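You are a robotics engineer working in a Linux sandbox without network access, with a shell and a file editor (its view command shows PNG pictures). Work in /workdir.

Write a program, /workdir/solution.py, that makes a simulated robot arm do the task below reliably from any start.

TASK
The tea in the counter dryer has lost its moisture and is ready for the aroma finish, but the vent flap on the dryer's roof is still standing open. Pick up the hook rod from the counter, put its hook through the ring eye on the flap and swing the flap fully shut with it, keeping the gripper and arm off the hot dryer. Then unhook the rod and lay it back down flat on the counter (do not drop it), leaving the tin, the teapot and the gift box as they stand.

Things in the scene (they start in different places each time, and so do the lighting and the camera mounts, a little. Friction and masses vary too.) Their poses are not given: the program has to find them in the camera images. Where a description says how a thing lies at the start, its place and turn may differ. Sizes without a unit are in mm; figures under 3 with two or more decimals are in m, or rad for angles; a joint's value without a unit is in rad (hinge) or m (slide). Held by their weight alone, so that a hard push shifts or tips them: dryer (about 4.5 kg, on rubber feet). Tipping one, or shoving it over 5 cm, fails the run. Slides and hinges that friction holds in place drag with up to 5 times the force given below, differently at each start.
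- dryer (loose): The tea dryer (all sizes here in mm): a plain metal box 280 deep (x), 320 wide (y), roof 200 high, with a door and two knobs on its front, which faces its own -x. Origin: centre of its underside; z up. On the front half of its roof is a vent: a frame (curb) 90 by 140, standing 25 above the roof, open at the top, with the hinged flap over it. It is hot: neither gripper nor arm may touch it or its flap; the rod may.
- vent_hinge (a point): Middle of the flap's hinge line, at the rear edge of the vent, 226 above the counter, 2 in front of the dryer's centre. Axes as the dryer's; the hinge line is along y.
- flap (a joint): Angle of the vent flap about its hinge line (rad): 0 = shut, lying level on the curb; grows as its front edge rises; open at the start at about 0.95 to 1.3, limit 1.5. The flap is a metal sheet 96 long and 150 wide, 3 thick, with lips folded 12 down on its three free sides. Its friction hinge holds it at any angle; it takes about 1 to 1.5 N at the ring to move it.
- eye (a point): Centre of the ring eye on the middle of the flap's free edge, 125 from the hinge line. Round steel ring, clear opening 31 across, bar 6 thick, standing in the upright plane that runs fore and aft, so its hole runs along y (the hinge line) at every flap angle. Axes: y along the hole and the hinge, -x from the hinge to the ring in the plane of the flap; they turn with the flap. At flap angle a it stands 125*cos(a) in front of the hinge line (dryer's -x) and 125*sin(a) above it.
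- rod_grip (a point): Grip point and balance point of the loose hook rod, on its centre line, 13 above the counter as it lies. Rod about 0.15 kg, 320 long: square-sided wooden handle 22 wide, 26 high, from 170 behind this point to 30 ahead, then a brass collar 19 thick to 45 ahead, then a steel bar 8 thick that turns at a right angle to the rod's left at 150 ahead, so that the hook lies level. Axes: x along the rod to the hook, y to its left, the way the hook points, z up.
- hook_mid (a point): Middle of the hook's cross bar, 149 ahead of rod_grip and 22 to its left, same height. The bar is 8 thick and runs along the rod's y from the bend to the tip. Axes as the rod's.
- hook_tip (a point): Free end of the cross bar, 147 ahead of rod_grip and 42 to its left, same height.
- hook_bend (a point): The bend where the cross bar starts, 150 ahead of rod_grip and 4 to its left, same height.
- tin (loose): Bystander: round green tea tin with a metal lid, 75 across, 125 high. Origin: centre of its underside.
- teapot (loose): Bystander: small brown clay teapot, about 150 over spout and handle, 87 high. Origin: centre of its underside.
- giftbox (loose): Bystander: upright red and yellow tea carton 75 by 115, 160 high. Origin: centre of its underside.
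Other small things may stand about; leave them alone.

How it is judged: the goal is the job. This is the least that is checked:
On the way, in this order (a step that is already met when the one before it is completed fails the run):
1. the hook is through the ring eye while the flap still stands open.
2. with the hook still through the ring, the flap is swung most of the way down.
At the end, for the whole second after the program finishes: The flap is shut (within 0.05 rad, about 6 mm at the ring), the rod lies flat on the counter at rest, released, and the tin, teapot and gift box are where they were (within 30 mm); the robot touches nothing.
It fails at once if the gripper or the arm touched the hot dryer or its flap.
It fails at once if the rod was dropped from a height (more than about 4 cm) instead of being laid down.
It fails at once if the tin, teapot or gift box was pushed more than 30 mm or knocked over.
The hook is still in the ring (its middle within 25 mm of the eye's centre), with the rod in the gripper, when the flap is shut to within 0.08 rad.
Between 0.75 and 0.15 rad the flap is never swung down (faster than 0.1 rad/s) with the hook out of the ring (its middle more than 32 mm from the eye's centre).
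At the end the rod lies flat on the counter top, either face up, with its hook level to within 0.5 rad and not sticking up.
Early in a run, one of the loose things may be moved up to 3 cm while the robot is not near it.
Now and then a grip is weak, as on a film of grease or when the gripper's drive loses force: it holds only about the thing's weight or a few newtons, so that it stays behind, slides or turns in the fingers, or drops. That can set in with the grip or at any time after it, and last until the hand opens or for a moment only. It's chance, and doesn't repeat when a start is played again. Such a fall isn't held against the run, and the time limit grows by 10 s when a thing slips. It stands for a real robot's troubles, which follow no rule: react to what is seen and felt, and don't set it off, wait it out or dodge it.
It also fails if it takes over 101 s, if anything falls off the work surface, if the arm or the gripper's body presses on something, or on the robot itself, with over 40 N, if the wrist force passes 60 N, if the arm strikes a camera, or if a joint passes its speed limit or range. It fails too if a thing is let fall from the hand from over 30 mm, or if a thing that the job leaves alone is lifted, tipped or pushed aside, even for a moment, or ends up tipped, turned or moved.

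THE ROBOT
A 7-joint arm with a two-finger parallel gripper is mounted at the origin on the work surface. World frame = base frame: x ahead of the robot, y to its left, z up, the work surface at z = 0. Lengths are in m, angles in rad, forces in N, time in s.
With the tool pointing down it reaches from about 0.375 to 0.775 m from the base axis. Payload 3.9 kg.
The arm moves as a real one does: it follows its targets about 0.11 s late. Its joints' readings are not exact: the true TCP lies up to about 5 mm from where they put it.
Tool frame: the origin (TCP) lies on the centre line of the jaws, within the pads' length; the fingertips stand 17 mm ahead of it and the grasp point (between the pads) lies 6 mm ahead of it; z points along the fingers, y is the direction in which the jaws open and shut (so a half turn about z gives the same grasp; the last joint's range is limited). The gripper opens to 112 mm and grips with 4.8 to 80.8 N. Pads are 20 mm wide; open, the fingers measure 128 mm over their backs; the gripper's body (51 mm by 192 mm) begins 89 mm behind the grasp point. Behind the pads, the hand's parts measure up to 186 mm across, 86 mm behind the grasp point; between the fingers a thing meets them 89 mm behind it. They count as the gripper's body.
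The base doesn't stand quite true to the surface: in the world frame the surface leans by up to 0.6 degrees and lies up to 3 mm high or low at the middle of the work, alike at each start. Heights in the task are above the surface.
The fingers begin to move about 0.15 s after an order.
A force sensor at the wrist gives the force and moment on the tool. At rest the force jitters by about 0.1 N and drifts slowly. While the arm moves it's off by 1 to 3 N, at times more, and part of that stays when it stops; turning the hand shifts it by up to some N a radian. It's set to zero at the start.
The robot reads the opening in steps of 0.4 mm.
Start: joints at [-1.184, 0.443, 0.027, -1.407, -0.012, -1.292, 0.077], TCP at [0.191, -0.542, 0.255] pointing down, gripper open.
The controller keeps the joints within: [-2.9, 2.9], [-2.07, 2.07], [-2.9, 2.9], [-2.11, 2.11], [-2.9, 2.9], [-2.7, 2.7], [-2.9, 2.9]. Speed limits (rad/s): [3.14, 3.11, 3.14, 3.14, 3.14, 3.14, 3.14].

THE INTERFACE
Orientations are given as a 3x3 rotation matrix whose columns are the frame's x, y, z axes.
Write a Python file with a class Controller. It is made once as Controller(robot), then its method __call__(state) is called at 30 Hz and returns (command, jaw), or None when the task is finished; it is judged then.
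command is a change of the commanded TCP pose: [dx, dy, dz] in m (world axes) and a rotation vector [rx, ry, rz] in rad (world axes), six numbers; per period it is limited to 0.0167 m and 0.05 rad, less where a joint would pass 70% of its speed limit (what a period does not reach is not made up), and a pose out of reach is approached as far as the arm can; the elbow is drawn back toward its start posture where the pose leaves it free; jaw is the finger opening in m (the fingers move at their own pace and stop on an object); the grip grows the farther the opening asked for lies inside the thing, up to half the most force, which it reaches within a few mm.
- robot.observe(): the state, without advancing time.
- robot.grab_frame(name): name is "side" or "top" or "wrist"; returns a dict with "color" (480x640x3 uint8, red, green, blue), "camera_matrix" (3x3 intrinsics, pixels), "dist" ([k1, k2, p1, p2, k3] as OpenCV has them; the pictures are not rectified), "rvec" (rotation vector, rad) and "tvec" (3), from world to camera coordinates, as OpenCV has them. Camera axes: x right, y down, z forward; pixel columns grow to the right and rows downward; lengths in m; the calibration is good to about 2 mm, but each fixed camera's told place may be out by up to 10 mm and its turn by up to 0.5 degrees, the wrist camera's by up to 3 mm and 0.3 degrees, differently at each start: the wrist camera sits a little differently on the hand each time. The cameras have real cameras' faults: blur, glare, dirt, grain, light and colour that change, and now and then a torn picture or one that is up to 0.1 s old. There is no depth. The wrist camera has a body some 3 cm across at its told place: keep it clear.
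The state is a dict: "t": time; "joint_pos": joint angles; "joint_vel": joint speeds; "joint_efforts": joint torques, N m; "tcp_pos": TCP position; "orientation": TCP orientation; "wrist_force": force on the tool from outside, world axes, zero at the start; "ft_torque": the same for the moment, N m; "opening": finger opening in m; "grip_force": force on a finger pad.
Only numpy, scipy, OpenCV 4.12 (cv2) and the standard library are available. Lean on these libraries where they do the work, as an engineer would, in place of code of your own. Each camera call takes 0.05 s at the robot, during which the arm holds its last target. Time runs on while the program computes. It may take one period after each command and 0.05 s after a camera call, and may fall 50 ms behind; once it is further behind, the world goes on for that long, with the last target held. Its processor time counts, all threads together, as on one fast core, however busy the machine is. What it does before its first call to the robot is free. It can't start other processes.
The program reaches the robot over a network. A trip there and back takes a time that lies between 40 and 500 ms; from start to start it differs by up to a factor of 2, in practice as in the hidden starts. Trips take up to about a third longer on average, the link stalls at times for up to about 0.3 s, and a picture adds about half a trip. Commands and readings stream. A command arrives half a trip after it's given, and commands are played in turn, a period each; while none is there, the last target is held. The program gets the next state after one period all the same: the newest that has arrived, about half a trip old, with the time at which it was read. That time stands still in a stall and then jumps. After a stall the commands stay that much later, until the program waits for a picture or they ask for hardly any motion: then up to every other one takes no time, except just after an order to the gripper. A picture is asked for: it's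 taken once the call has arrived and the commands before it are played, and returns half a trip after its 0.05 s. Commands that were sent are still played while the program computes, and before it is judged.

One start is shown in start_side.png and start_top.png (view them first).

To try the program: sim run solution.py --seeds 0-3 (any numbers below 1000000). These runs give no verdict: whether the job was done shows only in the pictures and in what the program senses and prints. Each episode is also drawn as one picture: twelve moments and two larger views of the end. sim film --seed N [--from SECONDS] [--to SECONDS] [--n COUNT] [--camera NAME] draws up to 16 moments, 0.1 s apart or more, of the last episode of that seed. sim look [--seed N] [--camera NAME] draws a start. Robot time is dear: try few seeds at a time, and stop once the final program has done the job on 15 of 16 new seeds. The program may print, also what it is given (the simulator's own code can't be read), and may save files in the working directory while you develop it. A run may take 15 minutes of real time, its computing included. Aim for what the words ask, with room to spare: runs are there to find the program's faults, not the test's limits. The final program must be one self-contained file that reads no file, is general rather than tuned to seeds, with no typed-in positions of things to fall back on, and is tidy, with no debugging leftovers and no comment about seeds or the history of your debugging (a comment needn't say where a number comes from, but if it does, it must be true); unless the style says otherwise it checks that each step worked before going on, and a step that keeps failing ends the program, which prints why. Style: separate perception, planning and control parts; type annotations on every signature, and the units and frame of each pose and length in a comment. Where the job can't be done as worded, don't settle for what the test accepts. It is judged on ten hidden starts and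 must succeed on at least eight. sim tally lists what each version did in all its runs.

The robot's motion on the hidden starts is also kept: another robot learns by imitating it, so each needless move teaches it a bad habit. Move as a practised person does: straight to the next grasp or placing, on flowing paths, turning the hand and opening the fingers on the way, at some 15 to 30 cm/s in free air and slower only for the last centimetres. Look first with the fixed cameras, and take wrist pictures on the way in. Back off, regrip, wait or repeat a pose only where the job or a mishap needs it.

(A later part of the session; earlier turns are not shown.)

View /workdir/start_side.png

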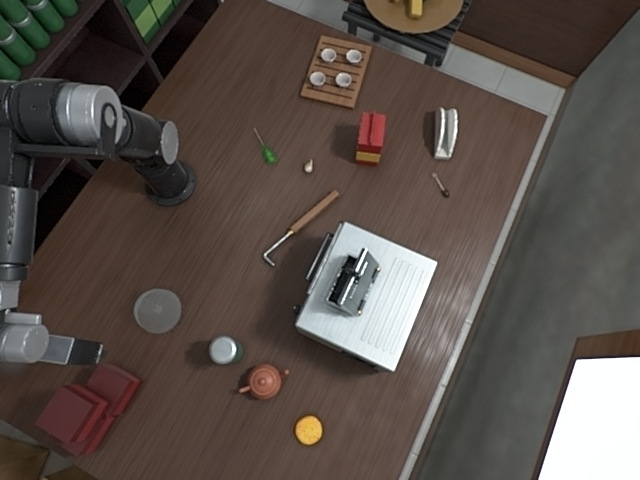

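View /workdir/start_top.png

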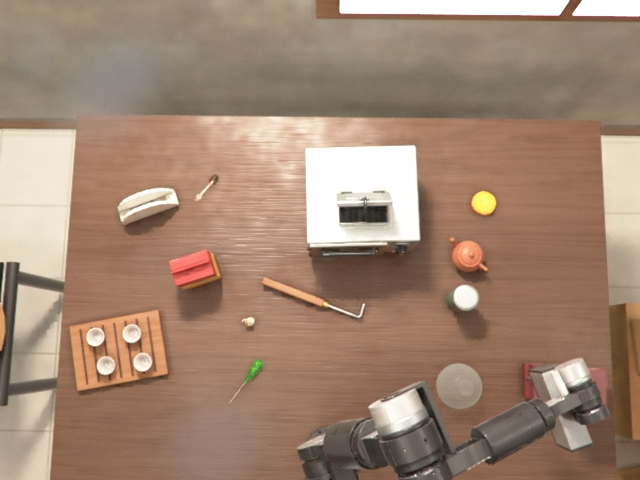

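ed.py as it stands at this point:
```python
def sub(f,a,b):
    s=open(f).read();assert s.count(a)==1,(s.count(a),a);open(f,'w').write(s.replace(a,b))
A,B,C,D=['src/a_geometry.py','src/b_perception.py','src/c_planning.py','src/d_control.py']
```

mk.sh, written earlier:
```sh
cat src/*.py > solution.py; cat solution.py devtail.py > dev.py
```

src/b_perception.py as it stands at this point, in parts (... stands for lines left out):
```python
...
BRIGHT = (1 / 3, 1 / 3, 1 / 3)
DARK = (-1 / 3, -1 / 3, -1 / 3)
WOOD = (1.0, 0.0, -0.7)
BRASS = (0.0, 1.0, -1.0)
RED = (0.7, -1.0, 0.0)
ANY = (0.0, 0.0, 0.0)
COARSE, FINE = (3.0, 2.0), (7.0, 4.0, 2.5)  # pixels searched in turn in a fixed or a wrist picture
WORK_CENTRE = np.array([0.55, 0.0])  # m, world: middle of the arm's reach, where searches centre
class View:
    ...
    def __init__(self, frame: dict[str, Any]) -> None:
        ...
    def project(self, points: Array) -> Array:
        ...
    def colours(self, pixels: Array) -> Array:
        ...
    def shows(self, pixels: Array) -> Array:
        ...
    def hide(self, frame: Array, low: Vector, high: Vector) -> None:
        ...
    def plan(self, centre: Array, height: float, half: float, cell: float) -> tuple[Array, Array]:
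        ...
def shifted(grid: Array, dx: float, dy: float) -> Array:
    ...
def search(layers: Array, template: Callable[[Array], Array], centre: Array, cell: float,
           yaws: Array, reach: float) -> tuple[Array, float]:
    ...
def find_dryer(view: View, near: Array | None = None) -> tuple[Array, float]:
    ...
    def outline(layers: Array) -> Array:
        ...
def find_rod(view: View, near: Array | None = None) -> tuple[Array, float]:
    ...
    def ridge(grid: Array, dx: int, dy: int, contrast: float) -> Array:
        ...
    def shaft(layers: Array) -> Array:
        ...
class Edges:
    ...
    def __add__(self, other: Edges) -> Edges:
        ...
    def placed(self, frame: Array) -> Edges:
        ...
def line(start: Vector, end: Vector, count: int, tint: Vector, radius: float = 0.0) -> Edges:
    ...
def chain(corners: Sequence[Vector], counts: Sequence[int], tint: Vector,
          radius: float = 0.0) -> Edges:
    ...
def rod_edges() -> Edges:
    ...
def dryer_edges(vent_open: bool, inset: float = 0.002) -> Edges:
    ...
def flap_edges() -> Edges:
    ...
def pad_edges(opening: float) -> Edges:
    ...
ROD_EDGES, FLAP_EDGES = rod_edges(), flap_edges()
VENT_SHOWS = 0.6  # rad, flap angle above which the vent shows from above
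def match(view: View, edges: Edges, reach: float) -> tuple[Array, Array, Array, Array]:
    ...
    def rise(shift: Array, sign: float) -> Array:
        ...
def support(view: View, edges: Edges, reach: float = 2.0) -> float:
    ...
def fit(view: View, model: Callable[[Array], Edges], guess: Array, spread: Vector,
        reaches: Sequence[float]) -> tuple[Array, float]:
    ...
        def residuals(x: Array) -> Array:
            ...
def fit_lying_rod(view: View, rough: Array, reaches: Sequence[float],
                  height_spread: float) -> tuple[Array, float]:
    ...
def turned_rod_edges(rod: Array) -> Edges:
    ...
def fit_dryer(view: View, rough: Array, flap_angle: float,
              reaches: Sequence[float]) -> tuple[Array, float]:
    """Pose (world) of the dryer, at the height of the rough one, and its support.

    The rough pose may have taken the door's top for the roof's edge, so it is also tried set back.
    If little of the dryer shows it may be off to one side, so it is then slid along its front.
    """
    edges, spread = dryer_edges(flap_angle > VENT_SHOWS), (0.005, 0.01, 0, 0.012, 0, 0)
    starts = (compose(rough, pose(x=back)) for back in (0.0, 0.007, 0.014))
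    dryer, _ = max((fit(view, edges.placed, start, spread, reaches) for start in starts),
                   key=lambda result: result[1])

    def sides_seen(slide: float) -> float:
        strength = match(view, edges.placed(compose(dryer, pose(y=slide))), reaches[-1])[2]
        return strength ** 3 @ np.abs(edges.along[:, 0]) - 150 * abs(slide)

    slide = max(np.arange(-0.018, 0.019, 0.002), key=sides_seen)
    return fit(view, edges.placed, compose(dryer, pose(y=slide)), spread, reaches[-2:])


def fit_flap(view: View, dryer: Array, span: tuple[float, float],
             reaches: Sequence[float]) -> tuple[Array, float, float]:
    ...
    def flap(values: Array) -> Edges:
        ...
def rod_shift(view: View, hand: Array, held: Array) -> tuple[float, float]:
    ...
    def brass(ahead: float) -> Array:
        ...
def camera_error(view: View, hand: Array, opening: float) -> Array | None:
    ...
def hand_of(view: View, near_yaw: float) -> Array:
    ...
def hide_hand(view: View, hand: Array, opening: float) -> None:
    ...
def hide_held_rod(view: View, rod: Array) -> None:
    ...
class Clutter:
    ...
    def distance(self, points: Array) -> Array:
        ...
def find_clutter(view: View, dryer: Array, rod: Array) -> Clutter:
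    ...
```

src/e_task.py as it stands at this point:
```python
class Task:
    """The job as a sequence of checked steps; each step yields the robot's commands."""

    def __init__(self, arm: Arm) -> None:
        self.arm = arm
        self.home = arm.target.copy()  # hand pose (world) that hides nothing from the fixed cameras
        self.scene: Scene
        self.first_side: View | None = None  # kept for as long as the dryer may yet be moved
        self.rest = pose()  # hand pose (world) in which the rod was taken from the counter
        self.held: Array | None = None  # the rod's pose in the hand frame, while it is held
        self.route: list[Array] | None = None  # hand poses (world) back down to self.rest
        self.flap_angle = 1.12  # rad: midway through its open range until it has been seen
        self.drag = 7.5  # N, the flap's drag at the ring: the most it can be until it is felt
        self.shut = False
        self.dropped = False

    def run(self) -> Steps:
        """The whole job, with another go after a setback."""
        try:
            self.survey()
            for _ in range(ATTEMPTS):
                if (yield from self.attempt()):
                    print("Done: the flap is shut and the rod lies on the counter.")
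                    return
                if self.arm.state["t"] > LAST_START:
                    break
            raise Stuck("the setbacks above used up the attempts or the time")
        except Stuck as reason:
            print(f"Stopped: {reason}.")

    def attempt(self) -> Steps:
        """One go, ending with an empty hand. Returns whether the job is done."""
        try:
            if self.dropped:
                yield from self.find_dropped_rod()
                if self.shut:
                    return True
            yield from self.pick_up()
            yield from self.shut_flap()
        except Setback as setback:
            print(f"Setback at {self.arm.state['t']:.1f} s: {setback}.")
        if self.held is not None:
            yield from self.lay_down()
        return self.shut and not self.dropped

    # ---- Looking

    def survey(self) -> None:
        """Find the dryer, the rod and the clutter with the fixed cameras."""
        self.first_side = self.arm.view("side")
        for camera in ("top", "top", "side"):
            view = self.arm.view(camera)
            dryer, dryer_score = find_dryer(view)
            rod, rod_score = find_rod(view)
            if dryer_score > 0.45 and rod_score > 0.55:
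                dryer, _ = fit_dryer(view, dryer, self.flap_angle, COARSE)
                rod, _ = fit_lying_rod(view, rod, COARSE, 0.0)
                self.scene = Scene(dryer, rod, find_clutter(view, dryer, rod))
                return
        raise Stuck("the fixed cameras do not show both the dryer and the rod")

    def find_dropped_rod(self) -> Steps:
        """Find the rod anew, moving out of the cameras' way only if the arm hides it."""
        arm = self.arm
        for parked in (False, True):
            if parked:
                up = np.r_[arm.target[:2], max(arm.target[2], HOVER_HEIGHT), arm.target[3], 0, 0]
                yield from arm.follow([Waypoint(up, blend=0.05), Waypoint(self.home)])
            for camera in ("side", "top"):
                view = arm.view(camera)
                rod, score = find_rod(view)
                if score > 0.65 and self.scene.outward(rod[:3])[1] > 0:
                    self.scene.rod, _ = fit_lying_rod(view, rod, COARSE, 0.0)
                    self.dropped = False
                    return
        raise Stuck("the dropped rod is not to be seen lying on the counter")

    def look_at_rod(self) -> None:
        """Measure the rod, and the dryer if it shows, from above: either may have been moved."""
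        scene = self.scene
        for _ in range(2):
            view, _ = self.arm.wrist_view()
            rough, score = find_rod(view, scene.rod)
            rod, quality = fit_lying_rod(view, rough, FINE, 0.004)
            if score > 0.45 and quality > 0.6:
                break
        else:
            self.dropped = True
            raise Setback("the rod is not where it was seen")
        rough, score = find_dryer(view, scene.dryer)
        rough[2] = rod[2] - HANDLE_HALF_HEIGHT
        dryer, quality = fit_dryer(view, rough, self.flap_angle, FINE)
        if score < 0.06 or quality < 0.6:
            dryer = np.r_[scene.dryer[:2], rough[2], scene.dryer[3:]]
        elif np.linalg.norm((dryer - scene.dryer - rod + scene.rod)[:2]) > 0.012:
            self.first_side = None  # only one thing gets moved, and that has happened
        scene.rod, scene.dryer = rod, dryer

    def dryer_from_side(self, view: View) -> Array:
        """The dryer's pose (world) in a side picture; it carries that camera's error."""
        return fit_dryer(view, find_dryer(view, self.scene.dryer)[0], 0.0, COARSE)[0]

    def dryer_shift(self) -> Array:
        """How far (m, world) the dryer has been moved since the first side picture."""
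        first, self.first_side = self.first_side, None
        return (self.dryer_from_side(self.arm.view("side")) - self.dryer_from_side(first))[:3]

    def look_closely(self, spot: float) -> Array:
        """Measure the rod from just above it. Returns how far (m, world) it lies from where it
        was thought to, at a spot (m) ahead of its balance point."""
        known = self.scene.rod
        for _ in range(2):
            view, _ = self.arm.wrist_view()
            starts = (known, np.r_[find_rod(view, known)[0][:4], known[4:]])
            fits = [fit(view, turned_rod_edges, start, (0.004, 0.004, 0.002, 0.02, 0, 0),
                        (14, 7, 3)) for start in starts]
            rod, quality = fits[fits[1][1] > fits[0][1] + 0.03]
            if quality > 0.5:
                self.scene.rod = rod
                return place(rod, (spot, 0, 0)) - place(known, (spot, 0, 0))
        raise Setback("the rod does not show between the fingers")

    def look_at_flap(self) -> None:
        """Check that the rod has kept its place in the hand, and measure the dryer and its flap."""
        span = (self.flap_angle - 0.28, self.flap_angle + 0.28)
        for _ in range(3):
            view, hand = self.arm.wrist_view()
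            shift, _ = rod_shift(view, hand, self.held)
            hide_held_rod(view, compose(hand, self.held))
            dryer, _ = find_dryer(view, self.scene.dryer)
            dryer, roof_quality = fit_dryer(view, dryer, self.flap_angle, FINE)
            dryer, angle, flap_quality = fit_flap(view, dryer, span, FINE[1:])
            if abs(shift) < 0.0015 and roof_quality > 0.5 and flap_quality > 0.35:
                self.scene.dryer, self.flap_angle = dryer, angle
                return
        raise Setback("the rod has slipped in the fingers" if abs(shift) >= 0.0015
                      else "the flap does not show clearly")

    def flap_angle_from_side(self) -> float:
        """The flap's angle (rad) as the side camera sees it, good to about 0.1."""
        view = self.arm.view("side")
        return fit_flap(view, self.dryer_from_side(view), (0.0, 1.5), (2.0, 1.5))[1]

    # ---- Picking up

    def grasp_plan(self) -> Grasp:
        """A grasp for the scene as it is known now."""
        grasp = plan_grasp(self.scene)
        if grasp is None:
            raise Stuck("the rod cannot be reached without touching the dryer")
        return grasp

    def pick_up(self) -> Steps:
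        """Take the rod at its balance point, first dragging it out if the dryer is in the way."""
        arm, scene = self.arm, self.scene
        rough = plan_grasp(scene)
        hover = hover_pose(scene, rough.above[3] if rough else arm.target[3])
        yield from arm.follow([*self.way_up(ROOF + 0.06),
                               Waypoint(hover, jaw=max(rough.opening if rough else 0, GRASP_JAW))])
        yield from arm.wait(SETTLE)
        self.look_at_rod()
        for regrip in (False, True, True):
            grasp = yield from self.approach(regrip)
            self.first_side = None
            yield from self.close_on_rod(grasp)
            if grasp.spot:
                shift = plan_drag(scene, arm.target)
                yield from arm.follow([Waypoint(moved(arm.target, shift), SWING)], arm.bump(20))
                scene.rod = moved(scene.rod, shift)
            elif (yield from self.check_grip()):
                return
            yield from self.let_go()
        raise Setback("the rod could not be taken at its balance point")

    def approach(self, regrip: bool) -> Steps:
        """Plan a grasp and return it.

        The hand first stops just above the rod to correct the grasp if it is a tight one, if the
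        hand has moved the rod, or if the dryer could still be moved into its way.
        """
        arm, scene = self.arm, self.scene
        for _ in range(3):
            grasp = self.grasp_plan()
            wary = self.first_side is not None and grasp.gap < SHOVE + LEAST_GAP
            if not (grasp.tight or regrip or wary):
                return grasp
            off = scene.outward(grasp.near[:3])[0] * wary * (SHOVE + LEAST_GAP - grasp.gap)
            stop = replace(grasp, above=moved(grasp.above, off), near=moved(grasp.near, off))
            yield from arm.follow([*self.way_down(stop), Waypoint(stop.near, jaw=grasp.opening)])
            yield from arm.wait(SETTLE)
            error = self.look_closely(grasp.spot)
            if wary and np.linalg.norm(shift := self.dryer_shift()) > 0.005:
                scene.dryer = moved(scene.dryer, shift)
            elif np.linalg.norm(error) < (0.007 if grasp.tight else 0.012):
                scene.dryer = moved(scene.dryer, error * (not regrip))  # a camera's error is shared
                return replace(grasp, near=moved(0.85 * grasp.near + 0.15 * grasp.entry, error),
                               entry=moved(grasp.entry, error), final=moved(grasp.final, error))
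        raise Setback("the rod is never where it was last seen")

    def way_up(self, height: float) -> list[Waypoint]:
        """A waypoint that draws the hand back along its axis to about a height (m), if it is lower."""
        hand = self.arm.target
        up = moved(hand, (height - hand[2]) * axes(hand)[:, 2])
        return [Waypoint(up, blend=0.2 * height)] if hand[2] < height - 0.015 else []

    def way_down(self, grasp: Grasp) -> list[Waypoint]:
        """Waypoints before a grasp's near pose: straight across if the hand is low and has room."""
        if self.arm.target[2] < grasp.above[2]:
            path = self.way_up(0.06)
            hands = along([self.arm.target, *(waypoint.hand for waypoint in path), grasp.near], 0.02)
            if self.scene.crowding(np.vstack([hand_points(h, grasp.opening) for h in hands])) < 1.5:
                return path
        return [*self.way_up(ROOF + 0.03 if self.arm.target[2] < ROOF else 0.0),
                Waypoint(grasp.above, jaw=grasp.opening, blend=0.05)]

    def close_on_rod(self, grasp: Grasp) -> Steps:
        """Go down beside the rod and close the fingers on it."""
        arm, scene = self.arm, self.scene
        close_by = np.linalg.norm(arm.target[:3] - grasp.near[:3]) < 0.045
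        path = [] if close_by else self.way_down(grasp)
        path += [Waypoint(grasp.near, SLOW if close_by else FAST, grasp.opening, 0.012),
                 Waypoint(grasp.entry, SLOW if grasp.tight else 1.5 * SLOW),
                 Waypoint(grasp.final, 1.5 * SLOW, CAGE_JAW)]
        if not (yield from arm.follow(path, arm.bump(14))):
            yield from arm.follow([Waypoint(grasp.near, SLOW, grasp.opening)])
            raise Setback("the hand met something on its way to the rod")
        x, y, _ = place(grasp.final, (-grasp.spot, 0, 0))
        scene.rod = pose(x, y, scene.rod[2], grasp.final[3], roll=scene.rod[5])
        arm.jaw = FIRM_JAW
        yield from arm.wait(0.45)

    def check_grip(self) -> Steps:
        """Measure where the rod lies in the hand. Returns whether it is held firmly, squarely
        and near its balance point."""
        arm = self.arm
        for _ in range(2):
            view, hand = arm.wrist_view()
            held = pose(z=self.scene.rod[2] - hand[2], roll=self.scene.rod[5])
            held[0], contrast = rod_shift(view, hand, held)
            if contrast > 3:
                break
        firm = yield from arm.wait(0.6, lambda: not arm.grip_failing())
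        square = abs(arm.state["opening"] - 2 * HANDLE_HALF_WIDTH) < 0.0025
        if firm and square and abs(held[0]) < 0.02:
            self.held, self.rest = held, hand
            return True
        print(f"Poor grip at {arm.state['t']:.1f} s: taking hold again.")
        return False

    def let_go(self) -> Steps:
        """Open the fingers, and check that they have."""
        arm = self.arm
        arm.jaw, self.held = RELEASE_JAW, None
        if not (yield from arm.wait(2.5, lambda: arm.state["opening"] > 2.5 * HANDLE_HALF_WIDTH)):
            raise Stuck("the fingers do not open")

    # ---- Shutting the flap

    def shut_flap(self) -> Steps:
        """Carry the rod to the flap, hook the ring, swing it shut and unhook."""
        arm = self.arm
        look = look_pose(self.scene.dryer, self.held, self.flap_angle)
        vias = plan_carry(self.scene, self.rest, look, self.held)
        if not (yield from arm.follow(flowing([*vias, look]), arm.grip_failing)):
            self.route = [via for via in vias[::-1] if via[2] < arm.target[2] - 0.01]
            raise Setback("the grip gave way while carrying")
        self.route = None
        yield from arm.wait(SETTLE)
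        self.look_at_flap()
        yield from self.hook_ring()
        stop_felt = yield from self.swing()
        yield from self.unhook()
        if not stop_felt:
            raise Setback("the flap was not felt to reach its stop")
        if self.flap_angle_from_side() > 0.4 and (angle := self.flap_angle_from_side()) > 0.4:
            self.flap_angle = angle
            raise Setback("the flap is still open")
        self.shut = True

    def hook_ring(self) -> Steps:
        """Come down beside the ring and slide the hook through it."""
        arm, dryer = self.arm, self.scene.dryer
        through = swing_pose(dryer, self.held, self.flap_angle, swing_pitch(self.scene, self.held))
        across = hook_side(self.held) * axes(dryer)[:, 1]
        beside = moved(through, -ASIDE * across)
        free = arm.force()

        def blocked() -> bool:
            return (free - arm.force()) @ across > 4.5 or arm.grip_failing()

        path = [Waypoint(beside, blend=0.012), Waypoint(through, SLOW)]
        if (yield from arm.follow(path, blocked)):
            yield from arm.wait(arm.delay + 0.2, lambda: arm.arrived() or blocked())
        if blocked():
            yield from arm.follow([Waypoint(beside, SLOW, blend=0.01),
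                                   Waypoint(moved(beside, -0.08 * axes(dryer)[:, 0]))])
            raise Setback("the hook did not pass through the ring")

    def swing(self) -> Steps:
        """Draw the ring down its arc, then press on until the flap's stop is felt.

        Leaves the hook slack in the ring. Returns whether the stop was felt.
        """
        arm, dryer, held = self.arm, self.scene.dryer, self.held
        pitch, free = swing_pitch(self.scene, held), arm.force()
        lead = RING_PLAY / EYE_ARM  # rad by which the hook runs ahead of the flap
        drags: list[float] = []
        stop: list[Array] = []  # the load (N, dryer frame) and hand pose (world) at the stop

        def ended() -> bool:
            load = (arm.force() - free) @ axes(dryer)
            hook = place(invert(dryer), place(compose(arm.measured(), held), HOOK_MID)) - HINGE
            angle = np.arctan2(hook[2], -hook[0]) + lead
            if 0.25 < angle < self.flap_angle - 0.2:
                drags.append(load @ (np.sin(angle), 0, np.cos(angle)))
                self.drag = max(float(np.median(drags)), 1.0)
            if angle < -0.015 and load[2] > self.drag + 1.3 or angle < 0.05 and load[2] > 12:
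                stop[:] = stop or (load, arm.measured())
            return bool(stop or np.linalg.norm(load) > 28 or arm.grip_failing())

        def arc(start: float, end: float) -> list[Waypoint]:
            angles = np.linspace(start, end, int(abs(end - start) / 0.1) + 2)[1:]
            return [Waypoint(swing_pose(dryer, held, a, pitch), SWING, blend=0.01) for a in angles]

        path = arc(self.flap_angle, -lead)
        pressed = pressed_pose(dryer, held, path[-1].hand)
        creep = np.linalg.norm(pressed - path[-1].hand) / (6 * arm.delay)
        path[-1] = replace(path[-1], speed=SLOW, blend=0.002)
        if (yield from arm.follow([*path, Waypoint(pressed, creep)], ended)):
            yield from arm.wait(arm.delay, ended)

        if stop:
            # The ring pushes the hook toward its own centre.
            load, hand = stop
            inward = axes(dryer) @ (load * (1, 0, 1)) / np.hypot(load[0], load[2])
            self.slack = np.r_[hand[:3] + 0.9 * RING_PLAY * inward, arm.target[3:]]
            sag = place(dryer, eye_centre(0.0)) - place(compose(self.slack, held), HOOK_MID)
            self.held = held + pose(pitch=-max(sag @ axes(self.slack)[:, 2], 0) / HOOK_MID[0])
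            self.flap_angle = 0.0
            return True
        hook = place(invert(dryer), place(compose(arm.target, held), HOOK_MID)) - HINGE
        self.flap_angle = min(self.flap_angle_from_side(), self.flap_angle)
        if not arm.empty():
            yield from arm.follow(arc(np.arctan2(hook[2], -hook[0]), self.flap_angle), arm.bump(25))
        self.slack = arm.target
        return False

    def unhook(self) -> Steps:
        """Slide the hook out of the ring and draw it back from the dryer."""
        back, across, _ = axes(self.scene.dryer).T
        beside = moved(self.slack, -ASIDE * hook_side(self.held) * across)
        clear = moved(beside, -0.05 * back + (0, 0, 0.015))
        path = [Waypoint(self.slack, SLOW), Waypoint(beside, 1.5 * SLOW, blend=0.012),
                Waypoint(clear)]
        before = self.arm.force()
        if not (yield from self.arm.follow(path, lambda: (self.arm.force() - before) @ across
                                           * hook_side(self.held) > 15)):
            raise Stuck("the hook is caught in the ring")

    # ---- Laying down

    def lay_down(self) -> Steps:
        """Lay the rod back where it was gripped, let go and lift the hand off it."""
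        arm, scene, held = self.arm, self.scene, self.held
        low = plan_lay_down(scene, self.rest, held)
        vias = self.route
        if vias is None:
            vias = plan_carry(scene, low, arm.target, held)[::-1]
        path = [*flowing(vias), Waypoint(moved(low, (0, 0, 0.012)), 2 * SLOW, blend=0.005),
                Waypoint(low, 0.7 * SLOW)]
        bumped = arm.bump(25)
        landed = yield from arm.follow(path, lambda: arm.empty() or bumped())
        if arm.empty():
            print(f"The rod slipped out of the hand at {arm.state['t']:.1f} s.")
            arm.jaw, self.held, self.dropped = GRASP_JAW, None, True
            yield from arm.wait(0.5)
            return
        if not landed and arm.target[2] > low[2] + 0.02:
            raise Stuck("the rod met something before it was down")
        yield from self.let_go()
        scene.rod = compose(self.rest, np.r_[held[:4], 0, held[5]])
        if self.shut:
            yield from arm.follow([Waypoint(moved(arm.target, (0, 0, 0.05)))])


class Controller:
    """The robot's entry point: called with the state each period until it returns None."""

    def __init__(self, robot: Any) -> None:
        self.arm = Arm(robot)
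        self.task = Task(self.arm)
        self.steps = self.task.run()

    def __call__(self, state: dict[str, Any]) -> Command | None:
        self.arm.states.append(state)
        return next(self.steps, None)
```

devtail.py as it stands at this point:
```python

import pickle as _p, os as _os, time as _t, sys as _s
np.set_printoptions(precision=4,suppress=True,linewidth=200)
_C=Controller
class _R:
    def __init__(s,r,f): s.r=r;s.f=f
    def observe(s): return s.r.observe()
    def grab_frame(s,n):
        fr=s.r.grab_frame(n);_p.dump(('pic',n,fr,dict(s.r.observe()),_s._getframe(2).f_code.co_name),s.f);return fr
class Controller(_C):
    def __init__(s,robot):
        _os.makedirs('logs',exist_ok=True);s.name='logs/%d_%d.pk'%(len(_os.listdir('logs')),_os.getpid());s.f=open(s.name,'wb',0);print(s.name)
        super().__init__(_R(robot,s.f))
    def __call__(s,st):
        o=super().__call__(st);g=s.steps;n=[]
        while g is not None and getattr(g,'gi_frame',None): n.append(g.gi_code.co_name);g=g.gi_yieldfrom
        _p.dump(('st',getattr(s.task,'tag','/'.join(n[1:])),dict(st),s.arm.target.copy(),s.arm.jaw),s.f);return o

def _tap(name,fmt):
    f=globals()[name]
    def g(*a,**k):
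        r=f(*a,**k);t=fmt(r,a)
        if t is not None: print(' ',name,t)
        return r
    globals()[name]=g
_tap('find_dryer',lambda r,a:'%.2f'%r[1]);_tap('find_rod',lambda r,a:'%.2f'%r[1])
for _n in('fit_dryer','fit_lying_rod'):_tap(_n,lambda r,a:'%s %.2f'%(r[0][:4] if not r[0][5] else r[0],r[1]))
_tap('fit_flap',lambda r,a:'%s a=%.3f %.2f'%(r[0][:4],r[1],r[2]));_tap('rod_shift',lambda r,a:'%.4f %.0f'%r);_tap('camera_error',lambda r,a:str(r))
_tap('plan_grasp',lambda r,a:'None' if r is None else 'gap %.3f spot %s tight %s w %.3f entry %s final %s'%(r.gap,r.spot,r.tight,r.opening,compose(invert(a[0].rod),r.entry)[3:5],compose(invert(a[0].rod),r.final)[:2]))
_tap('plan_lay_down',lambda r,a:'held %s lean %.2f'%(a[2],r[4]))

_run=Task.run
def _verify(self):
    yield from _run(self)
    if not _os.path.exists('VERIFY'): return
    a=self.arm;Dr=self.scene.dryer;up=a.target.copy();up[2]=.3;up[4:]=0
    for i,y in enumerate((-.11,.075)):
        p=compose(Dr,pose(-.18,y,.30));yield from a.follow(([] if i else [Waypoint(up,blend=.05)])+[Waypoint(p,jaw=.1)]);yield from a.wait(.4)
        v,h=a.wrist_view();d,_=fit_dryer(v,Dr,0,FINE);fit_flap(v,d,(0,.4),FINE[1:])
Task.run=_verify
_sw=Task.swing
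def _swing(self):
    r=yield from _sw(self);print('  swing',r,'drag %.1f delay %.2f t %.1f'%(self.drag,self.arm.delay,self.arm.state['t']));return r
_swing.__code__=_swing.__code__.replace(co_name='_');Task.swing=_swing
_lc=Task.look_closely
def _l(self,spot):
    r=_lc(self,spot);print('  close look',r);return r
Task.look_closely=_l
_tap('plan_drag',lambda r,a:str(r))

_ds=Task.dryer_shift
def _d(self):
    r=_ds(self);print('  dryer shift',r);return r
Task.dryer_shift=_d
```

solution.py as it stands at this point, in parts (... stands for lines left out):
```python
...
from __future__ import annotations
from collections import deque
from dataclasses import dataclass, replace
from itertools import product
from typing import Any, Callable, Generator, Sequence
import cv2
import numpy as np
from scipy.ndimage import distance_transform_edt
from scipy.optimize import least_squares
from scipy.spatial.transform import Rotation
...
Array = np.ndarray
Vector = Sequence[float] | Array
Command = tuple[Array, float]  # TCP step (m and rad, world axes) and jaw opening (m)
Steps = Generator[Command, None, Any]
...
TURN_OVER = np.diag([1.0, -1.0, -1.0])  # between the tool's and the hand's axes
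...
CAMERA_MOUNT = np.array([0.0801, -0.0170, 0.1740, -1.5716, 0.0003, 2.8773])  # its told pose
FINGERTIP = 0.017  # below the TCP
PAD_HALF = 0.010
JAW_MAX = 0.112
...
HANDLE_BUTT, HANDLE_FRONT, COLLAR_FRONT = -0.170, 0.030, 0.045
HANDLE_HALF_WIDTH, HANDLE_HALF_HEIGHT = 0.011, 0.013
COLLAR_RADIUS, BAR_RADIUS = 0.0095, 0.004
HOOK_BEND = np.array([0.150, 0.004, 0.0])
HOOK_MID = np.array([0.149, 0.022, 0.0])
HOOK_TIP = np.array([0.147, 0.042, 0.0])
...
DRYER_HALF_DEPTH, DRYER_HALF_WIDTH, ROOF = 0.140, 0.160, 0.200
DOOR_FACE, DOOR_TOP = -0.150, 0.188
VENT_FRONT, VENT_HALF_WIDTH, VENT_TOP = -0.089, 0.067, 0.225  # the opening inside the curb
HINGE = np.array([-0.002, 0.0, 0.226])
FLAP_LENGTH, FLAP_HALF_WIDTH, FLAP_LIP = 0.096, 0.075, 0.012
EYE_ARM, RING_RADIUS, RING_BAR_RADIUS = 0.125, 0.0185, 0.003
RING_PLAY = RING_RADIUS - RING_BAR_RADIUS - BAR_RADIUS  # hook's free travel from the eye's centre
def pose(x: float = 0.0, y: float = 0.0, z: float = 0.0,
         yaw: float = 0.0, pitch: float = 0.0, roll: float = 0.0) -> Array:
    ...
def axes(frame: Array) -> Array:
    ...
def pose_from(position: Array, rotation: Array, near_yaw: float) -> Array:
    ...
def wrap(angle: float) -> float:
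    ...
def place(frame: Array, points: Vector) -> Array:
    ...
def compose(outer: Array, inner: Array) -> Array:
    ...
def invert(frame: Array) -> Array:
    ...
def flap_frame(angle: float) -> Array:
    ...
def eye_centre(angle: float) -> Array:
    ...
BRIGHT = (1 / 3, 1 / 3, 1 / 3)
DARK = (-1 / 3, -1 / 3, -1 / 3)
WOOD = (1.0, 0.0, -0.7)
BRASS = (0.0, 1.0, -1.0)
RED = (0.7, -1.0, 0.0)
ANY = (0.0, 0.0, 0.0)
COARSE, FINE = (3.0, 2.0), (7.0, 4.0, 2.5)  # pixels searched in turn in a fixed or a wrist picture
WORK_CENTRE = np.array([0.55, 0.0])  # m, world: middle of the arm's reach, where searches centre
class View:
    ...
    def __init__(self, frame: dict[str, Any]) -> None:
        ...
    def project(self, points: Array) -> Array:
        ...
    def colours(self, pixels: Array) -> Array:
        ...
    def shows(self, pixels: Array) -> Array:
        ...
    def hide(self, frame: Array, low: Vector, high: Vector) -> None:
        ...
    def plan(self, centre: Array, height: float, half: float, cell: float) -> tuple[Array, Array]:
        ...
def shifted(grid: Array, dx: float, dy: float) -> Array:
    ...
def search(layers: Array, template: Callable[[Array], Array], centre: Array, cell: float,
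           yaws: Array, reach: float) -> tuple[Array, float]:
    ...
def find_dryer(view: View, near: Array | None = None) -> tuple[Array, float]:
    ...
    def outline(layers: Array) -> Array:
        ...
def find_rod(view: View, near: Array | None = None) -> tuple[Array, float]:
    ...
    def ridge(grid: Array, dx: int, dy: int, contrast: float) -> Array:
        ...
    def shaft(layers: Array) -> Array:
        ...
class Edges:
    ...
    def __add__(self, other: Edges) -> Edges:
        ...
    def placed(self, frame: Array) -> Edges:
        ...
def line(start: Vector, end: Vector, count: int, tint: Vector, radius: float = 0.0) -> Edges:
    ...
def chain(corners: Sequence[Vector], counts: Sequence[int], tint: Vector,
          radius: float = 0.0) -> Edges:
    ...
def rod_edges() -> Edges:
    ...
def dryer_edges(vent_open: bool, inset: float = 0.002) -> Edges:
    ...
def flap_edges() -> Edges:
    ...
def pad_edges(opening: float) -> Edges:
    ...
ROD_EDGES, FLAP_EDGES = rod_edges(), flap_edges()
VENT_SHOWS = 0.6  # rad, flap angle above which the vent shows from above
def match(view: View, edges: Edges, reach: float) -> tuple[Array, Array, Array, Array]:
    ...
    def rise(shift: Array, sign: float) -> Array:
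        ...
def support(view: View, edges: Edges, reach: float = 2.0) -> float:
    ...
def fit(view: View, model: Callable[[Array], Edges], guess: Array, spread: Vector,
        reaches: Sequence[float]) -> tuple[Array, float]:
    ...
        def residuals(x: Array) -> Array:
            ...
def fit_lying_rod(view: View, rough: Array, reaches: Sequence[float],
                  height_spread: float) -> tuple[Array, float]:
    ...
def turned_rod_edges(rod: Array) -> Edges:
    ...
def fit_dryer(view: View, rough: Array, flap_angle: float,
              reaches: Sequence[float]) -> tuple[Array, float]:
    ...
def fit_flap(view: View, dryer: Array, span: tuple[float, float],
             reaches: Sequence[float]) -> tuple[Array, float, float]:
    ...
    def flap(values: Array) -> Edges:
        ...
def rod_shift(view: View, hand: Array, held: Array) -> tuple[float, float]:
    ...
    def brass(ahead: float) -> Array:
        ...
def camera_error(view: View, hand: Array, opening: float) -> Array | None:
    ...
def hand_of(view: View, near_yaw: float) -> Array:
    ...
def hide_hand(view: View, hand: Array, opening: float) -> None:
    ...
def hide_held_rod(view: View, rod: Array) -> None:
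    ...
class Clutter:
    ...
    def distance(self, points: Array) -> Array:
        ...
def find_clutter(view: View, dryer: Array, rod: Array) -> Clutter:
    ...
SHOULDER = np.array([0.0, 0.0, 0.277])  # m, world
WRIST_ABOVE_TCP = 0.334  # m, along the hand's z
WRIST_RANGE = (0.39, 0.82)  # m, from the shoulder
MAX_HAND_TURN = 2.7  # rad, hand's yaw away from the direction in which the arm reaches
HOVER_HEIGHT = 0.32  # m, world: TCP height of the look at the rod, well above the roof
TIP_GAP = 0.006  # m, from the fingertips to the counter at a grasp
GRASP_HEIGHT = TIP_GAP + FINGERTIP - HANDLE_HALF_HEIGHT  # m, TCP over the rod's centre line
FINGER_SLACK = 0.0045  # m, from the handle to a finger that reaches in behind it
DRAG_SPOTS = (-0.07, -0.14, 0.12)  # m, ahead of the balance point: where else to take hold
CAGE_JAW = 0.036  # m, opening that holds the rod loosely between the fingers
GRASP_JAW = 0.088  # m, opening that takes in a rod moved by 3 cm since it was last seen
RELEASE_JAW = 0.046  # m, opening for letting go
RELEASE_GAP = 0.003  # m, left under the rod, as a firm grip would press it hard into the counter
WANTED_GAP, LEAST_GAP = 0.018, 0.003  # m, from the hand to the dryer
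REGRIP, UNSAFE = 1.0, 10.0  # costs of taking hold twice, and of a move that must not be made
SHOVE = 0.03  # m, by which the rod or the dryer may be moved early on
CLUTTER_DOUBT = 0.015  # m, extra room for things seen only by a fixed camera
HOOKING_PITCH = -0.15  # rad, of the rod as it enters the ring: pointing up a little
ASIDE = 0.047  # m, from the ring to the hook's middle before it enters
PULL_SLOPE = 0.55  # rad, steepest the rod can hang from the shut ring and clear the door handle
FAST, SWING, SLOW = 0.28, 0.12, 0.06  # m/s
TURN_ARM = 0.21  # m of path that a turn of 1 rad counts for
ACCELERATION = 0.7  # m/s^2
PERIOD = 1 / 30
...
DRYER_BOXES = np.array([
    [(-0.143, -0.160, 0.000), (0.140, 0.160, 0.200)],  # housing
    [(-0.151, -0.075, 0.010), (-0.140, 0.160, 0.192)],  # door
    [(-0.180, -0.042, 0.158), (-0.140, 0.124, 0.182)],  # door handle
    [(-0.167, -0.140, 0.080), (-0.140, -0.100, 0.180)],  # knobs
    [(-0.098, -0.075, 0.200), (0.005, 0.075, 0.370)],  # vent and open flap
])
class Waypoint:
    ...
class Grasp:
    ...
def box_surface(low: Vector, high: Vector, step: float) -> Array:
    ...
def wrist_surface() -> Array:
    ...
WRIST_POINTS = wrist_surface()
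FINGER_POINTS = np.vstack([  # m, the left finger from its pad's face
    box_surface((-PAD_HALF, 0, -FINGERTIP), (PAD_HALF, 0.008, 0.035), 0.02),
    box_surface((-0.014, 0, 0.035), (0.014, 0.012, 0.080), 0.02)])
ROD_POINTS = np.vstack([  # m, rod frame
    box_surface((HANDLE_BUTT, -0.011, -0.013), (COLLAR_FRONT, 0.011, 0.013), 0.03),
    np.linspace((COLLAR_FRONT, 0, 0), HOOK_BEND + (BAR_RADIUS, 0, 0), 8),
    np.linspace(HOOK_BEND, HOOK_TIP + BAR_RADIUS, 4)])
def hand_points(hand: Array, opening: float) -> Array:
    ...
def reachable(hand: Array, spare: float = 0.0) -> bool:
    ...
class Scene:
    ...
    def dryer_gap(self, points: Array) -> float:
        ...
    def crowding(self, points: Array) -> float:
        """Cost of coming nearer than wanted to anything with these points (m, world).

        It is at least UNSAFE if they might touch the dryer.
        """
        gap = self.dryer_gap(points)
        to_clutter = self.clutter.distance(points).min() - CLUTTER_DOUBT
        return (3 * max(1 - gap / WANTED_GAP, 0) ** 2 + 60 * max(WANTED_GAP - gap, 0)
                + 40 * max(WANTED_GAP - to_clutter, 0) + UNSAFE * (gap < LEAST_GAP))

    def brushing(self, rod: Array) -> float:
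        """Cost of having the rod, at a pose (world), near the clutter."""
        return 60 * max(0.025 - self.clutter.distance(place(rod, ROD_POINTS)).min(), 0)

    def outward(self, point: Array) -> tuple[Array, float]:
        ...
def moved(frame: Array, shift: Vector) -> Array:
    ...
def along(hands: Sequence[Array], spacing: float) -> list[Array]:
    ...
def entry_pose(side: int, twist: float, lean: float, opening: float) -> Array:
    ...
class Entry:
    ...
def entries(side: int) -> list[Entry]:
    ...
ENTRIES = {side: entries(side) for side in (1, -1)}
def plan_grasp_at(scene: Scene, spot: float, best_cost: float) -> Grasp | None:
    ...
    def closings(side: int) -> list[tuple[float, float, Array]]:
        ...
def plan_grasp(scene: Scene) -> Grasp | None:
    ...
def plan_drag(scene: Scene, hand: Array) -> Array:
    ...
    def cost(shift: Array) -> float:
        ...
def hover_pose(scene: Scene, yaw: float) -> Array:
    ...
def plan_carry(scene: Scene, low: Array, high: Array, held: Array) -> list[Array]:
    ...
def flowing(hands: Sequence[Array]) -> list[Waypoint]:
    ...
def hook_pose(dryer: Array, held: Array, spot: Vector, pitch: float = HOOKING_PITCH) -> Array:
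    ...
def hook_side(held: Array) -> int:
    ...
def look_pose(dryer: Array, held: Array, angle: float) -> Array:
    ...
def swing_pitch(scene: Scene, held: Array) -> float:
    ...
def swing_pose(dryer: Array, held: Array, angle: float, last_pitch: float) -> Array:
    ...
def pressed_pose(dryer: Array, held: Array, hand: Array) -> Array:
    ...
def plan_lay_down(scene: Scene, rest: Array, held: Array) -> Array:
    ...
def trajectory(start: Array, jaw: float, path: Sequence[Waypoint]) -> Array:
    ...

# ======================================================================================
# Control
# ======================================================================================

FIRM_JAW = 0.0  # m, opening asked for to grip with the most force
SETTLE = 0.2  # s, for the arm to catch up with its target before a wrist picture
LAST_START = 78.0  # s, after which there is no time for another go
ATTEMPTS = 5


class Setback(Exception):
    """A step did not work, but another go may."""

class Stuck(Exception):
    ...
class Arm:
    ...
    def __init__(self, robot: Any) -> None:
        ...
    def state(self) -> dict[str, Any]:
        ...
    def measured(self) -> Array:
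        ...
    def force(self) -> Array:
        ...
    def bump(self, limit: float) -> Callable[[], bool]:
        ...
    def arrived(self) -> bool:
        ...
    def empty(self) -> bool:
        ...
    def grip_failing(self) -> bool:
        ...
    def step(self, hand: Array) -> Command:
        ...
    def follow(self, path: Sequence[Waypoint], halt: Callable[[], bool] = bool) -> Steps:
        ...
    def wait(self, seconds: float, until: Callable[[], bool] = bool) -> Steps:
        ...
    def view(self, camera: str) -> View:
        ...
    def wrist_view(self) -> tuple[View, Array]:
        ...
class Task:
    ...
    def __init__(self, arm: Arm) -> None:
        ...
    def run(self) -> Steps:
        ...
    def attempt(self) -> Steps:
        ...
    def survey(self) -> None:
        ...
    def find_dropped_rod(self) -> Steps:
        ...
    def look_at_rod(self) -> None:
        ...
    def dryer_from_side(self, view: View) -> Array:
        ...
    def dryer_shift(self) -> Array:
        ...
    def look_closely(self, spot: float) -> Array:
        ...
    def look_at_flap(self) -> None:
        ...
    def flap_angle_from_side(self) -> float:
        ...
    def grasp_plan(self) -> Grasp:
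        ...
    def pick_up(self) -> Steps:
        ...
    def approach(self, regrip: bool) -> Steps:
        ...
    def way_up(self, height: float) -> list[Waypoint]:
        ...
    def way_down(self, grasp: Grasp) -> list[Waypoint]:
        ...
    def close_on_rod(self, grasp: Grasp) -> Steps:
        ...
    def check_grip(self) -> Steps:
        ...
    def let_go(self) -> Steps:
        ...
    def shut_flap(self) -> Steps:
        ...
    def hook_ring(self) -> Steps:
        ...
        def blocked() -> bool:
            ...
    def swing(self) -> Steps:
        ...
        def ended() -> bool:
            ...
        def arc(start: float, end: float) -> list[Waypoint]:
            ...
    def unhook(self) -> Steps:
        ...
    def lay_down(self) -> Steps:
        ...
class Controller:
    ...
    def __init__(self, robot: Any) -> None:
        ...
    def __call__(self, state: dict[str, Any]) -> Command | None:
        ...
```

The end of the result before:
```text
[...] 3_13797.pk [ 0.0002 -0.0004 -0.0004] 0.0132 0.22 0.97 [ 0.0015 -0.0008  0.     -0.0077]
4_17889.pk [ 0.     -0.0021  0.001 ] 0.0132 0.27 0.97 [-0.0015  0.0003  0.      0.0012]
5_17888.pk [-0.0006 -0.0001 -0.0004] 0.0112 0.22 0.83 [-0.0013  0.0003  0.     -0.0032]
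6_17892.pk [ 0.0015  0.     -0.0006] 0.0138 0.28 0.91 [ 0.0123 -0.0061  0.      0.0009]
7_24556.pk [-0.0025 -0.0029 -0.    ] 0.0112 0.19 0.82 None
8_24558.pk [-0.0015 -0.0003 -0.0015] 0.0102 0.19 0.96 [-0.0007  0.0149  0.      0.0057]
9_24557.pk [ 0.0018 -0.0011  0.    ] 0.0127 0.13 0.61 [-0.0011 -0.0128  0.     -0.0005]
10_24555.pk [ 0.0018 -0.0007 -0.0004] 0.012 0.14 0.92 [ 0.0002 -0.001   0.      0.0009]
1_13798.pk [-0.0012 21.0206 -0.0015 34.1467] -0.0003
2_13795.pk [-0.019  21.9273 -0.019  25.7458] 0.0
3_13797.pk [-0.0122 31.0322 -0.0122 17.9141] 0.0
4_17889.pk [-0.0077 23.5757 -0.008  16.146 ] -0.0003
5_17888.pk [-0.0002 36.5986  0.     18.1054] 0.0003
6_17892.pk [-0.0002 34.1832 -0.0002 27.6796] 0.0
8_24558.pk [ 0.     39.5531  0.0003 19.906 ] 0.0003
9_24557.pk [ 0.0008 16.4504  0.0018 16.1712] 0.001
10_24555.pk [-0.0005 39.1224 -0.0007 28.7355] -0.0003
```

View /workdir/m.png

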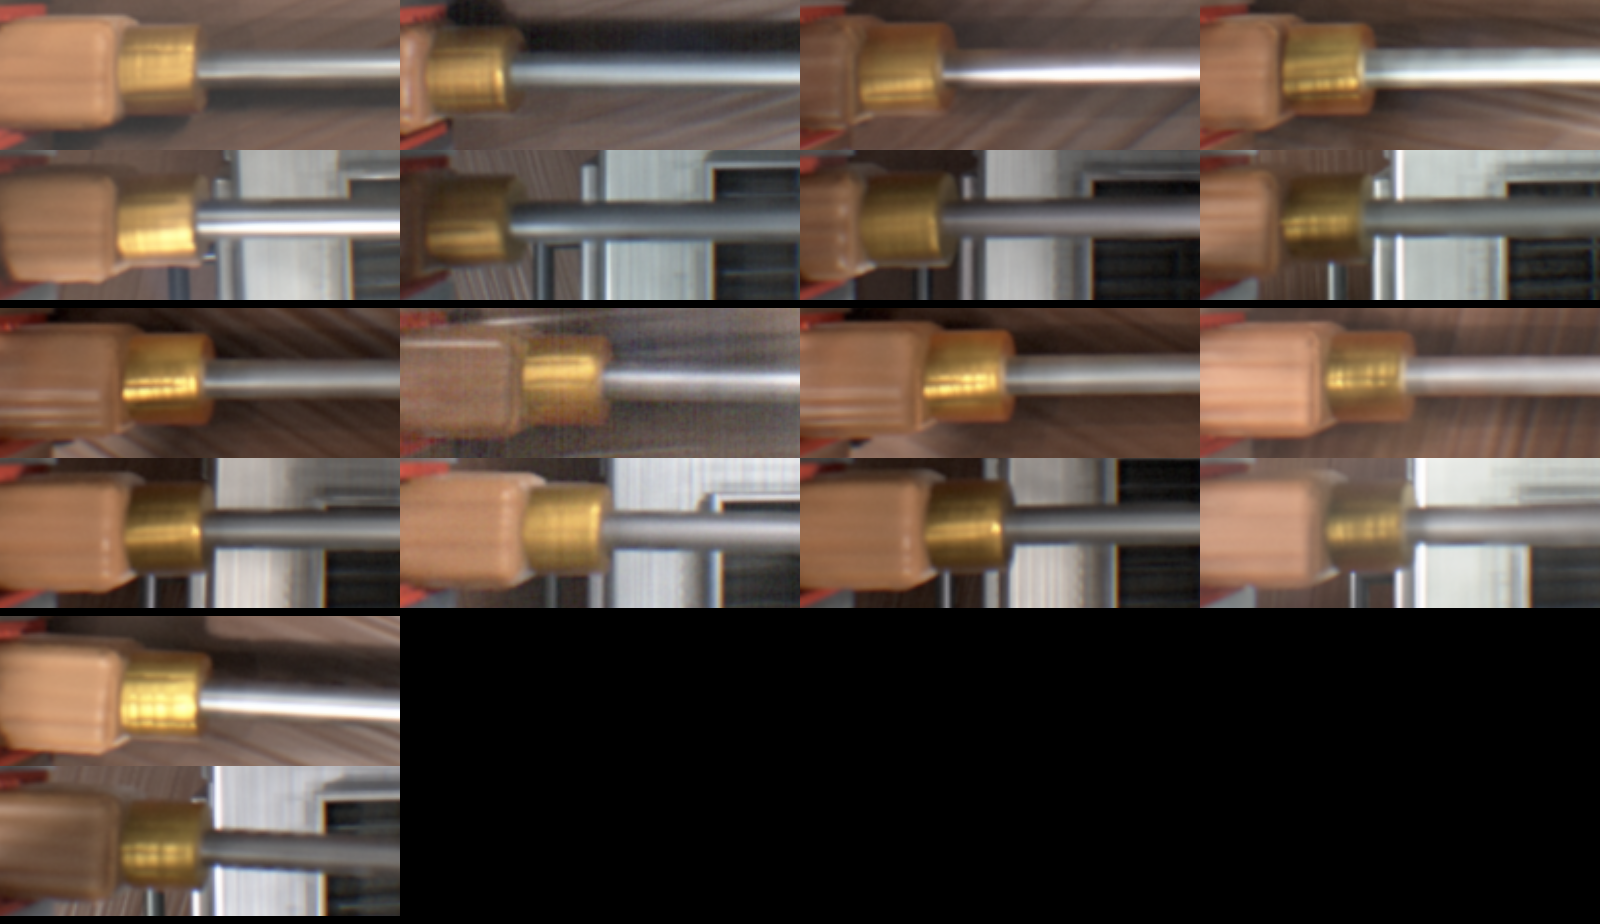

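```bash
cd /workdir && python3 - <<'E'
from ed import *
T='src/e_task.py'
sub(B,"    dryer, _ = max((fit(view, edges.placed, start, spread, reaches) for start in starts),\n                   key=lambda result: result[1])","    dryer, quality = max((fit(view, edges.placed, start, spread, reaches) for start in starts),\n                         key=lambda result: result[1])")
sub(B,"    return fit(view, edges.placed, compose(dryer, pose(y=slide)), spread, reaches[-2:])\n","    if abs(slide) < 0.003:\n        return dryer, quality\n    return fit(view, edges.placed, compose(dryer, pose(y=slide)), spread, reaches[-2:])\n")
sub(C,'''        return 60 * max(0.025 - self.clutter.distance(place(rod, ROD_POINTS)).min(), 0)
''','''        lack = max(1 - self.clutter.distance(place(rod, ROD_POINTS)).min() / 0.025, 0)
        return lack + 5 * lack ** 2
''')
sub(C,'''                + 40 * max(WANTED_GAP - to_clutter, 0) + UNSAFE * (gap < LEAST_GAP))''','''                + 40 * max(WANTED_GAP - to_clutter, 0) + 200 * max(-to_clutter, 0)
                + UNSAFE * (gap < LEAST_GAP))''')
sub(T,'''        self.first_side: View | None = None  # kept for as long as the dryer may yet be moved
''','''        self.last_side: View | None = None  # kept for as long as the dryer may yet be moved
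''')
s=open(T).read().replace('first_side','last_side');open(T,'w').write(s)
a=s.index('    def look_at_rod');b=s.index('    def look_closely')
sub(T,s[a:b],'''    def look_at_rod(self) -> Steps:
        """Measure the rod, and the dryer if it shows, from above: either may have been moved."""
        scene, first_look = self.scene, self.last_side is not None
        if first_look:
            dryer_moved = self.follow_dryer()
        else:
            dryer_moved = yield from self.arm.wait(SETTLE)
        for _ in range(2):
            view, _ = self.arm.wrist_view()
            rough, score = find_rod(view, scene.rod)
            rod, quality = fit_lying_rod(view, rough, FINE, 0.004)
            if score > 0.45 and quality > 0.6:
                break
        else:
            self.dropped = True
            raise Setback("the rod is not where it was seen")
        # Only one thing gets moved, so the other one shows the top camera's error.
        rod_error = (rod - scene.rod)[:3] * (1, 1, 0)
        known = moved(scene.dryer, rod_error * dryer_moved)
        known[2] = rod[2] - HANDLE_HALF_HEIGHT
        rough, score = find_dryer(view, known)
        dryer, quality = fit_dryer(view, rough, self.flap_angle, FINE)
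        if score < 0.06 or quality < 0.6:
            dryer = known
        if first_look:
            error = min(rod_error[:2], (dryer - scene.dryer)[:2], key=np.linalg.norm)
            scene.clutter = replace(scene.clutter, centre=scene.clutter.centre + error)
            if np.linalg.norm((dryer - scene.dryer)[:2] - rod_error[:2]) > 0.012:
                self.last_side = None
        scene.rod, scene.dryer = rod, dryer

    def dryer_from_side(self, view: View) -> Array:
        """The dryer's pose (world) in a side picture; it carries that camera's error."""
        return fit_dryer(view, find_dryer(view, self.scene.dryer)[0], 0.0, COARSE)[0]

    def follow_dryer(self) -> bool:
        """Update the dryer's place if two side pictures show it moved. Returns whether they do."""
        before, now = self.last_side, self.arm.view("side")
        shift = (self.dryer_from_side(now) - self.dryer_from_side(before))[:3]
        if np.linalg.norm(shift) < 0.005:
            self.last_side = now
            return False
        self.scene.dryer, self.last_side = moved(self.scene.dryer, shift), None
        return True

''')
sub(T,'''        yield from arm.wait(SETTLE)
        self.look_at_rod()
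''','''        yield from self.look_at_rod()
''')
sub(T,'''            if wary and np.linalg.norm(shift := self.dryer_shift()) > 0.005:
                scene.dryer = moved(scene.dryer, shift)
            elif np.linalg.norm(error) < (0.007 if grasp.tight else 0.012):
''','''            if wary and self.follow_dryer():
                continue
            if np.linalg.norm(error) < (0.007 if grasp.tight else 0.012):
''')
s=open(T).read().replace('abs(shift) < 0.0015','abs(shift) < SLIP').replace('abs(shift) >= 0.0015','abs(shift) >= SLIP');open(T,'w').write(s)
sub(D,"LAST_START =","SLIP = 0.002  # m, shift of the collar in the wrist picture that counts as a slip\nLAST_START =")
sub(T,"        self.flap_angle = 1.12","        self.slack = pose()  # hand pose (world) in which the hook lies loose in the ring\n        self.flap_angle = 1.12")
s=open('devtail.py').read();s=s[:s.index('_ds=Task.dryer_shift')]+'''_ds=Task.follow_dryer
def _d(self):
    a=self.scene.dryer;r=_ds(self);print('  dryer shift',r,(self.scene.dryer-a)[:2],self.arm.state['t']);return r
Task.follow_dryer=_d
''';open('devtail.py','w').write(s)
E
cat > inj.py <<'E'

_call=Controller.__call__
def _inj(s,st):
    o=_call(s,st);g=s.steps;n=[]
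    while g is not None and getattr(g,'gi_frame',None): n.append(g.gi_code.co_name);g=g.gi_yieldfrom
    tag='/'.join(n);z=s.arm.target[2];k=getattr(s,'k',0)
    if o is not None and (0<k<14 or k==0 and eval(WHEN)):
        if k==0: print('INJECT',st['t'],tag,z)
        s.k=k+1;return o[0],0.034
    return o
Controller.__call__=_inj
E
cat > inj.sh <<'E'
# seed name condition
(cat dev.py; echo "WHEN=\"$3\""; cat inj.py) > dev_$2.py; sim run dev_$2.py --seeds $1 --film > o$1.txt
E
sh mk.sh; python3 t2.py > t2.txt; grep -c DRAG t2.txt; grep -E 'DRAG|NONE' t2.txt; python3 - <<'E'
import re
for l in open('t2.txt'):
    m=re.findall(r'rod (\S+) (\S+) hand (\S+) (\S+)',l)
    if m and (min(float(x[1]) for x in m)<.028 or min(float(x[3]) for x in m)<.03): print(l,end='')
E
```

```text
11
0 DRAG sp 0.12 cost 0.41 tw 0.00 ln -0.00 dr -0.03 yaw 0.00 brush 0.00 [-0.039 -0.021  0.   ] t 0.29 0.14 then 0.0 False 0.19
9 DRAG sp -0.07 cost 0.72 tw 0.21 ln -0.00 dr 0.04 yaw -0.18 brush 0.00 [-0.037 -0.026  0.   ] t 0.23 0.16 then 0.0 False 0.0
14 DRAG sp -0.07 cost 2.55 tw -0.63 ln -0.55 dr 0.06 yaw -0.27 brush 0.00 [-0.048 -0.029  0.   ] t 0.46 0.19 then 0.0 False 0.0
21 DRAG sp 0.12 cost 0.99 tw -0.21 ln 0.20 dr -0.06 yaw -0.21 brush 0.00 [ 0. -0.  0.] t 0.33 0.17 then 0.12 False 0.04
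24 DRAG sp 0.12 cost 1.17 tw -0.21 ln 0.55 dr -0.07 yaw -0.24 brush 0.00 [-0.051 -0.025  0.   ] t 0.40 0.18 then 0.0 False 0.0
35 DRAG sp -0.07 cost 0.61 tw 0.00 ln -0.00 dr -0.04 yaw 0.00 brush 0.00 [-0.02  -0.003  0.   ] t 0.19 0.14 then 0.0 False 0.02
39 DRAG sp -0.14 cost 2.47 tw 0.42 ln -0.55 dr -0.07 yaw 0.24 brush 0.00 [-0.072 -0.106  0.   ] t 0.43 0.19 then 0.0 False 0.0
41 DRAG sp -0.07 cost 0.75 tw 0.00 ln -0.00 dr 0.04 yaw -0.18 brush 0.00 [-0.018 -0.041  0.   ] t 0.16 0.18 then 0.0 False 0.0
51 DRAG sp -0.14 cost 0.41 tw 0.00 ln -0.00 dr -0.03 yaw 0.00 brush 0.00 [-0.048  0.09   0.   ] t 0.24 0.14 then 0.0 False 0.0
54 DRAG sp -0.07 cost 1.86 tw -0.84 ln -0.55 dr 0.07 yaw -0.32 brush 0.00 [-0.055 -0.015  0.   ] t 0.44 0.19 then 0.0 False 0.0
56 DRAG sp -0.07 cost 0.34 tw 0.00 ln -0.00 dr 0.02 yaw 0.00 brush 0.00 [-0.053  0.02   0.   ] t 0.17 0.18 then 0.0 False 0.0
29 sp 0.0   gap 0.040 tw -0.00 ln -0.00 dr 0.00 p -0.20 t 0.05 | rod 0.040 0.011 hand 0.040 0.065 z 0.18 ret 0.06 T 2.7  0.05 | rod 0.030 0.011 hand 0.040 0.065 z 0.18 ret 0.06 T 2.6  0.05
38 sp 0.0 T gap 0.020 tw 0.00 ln -0.00 dr 0.04 p -0.40 t 0.06 | rod 0.018 0.036 hand 0.020 0.072 z 0.24 ret 0.00 T 3.0  0.02 | rod 0.040 0.025 hand 0.020 0.072 z 0.24 ret 0.00 T 2.9  0.02
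42 sp 0.0   gap 0.040 tw 0.00 ln -0.00 dr 0.00 p -0.35 t 0.04 | rod 0.013 0.024 hand 0.022 0.064 z 0.18 ret 0.00 T 2.9  0.01 | rod 0.018 0.024 hand 0.040 0.064 z 0.18 ret 0.00 T 2.8  0.01
44 sp 0.0   gap 0.040 tw 0.00 ln -0.00 dr 0.00 p -0.40 t 0.05 | rod 0.031 0.032 hand 0.040 0.064 z 0.40 ret 0.00 T 3.9  0.05 | rod 0.016 0.000 hand 0.033 0.064 z 0.24 ret 0.00 T 3.6  0.28
46 sp 0.0 T gap 0.017 tw 0.00 ln -0.00 dr -0.04 p -0.25 t 0.06 | rod 0.031 0.080 hand 0.017 0.028 z 0.18 ret 0.00 T 2.1  0.05 | rod 0.032 0.080 hand 0.017 0.028 z 0.24 ret 0.00 T 2.0  0.07
57 sp 0.0 T gap 0.018 tw -0.00 ln -0.00 dr -0.04 p -0.20 t 0.05 | rod 0.021 0.085 hand 0.018 0.014 z 0.18 ret 0.00 T 2.2  0.25 | rod 0.024 0.085 hand 0.018 0.014 z 0.24 ret 0.00 T 2.1  0.26
60 sp 0.0   gap 0.040 tw 0.00 ln -0.00 dr 0.00 p -0.40 t 0.04 | rod -0.001 0.029 hand 0.035 0.114 z 0.40 ret 0.03 T 3.7  0.21 | rod -0.001 0.000 hand 0.040 0.036 z 0.24 ret 0.06 T 3.7  0.30
61 sp 0.0 T gap 0.017 tw -0.00 ln -0.00 dr 0.03 p -0.25 t 0.06 | rod 0.014 0.024 hand 0.017 0.064 z 0.24 ret 0.00 T 2.7  0.03 | rod 0.032 0.024 hand 0.017 0.064 z 0.24 ret 0.00 T 2.6  0.03
```

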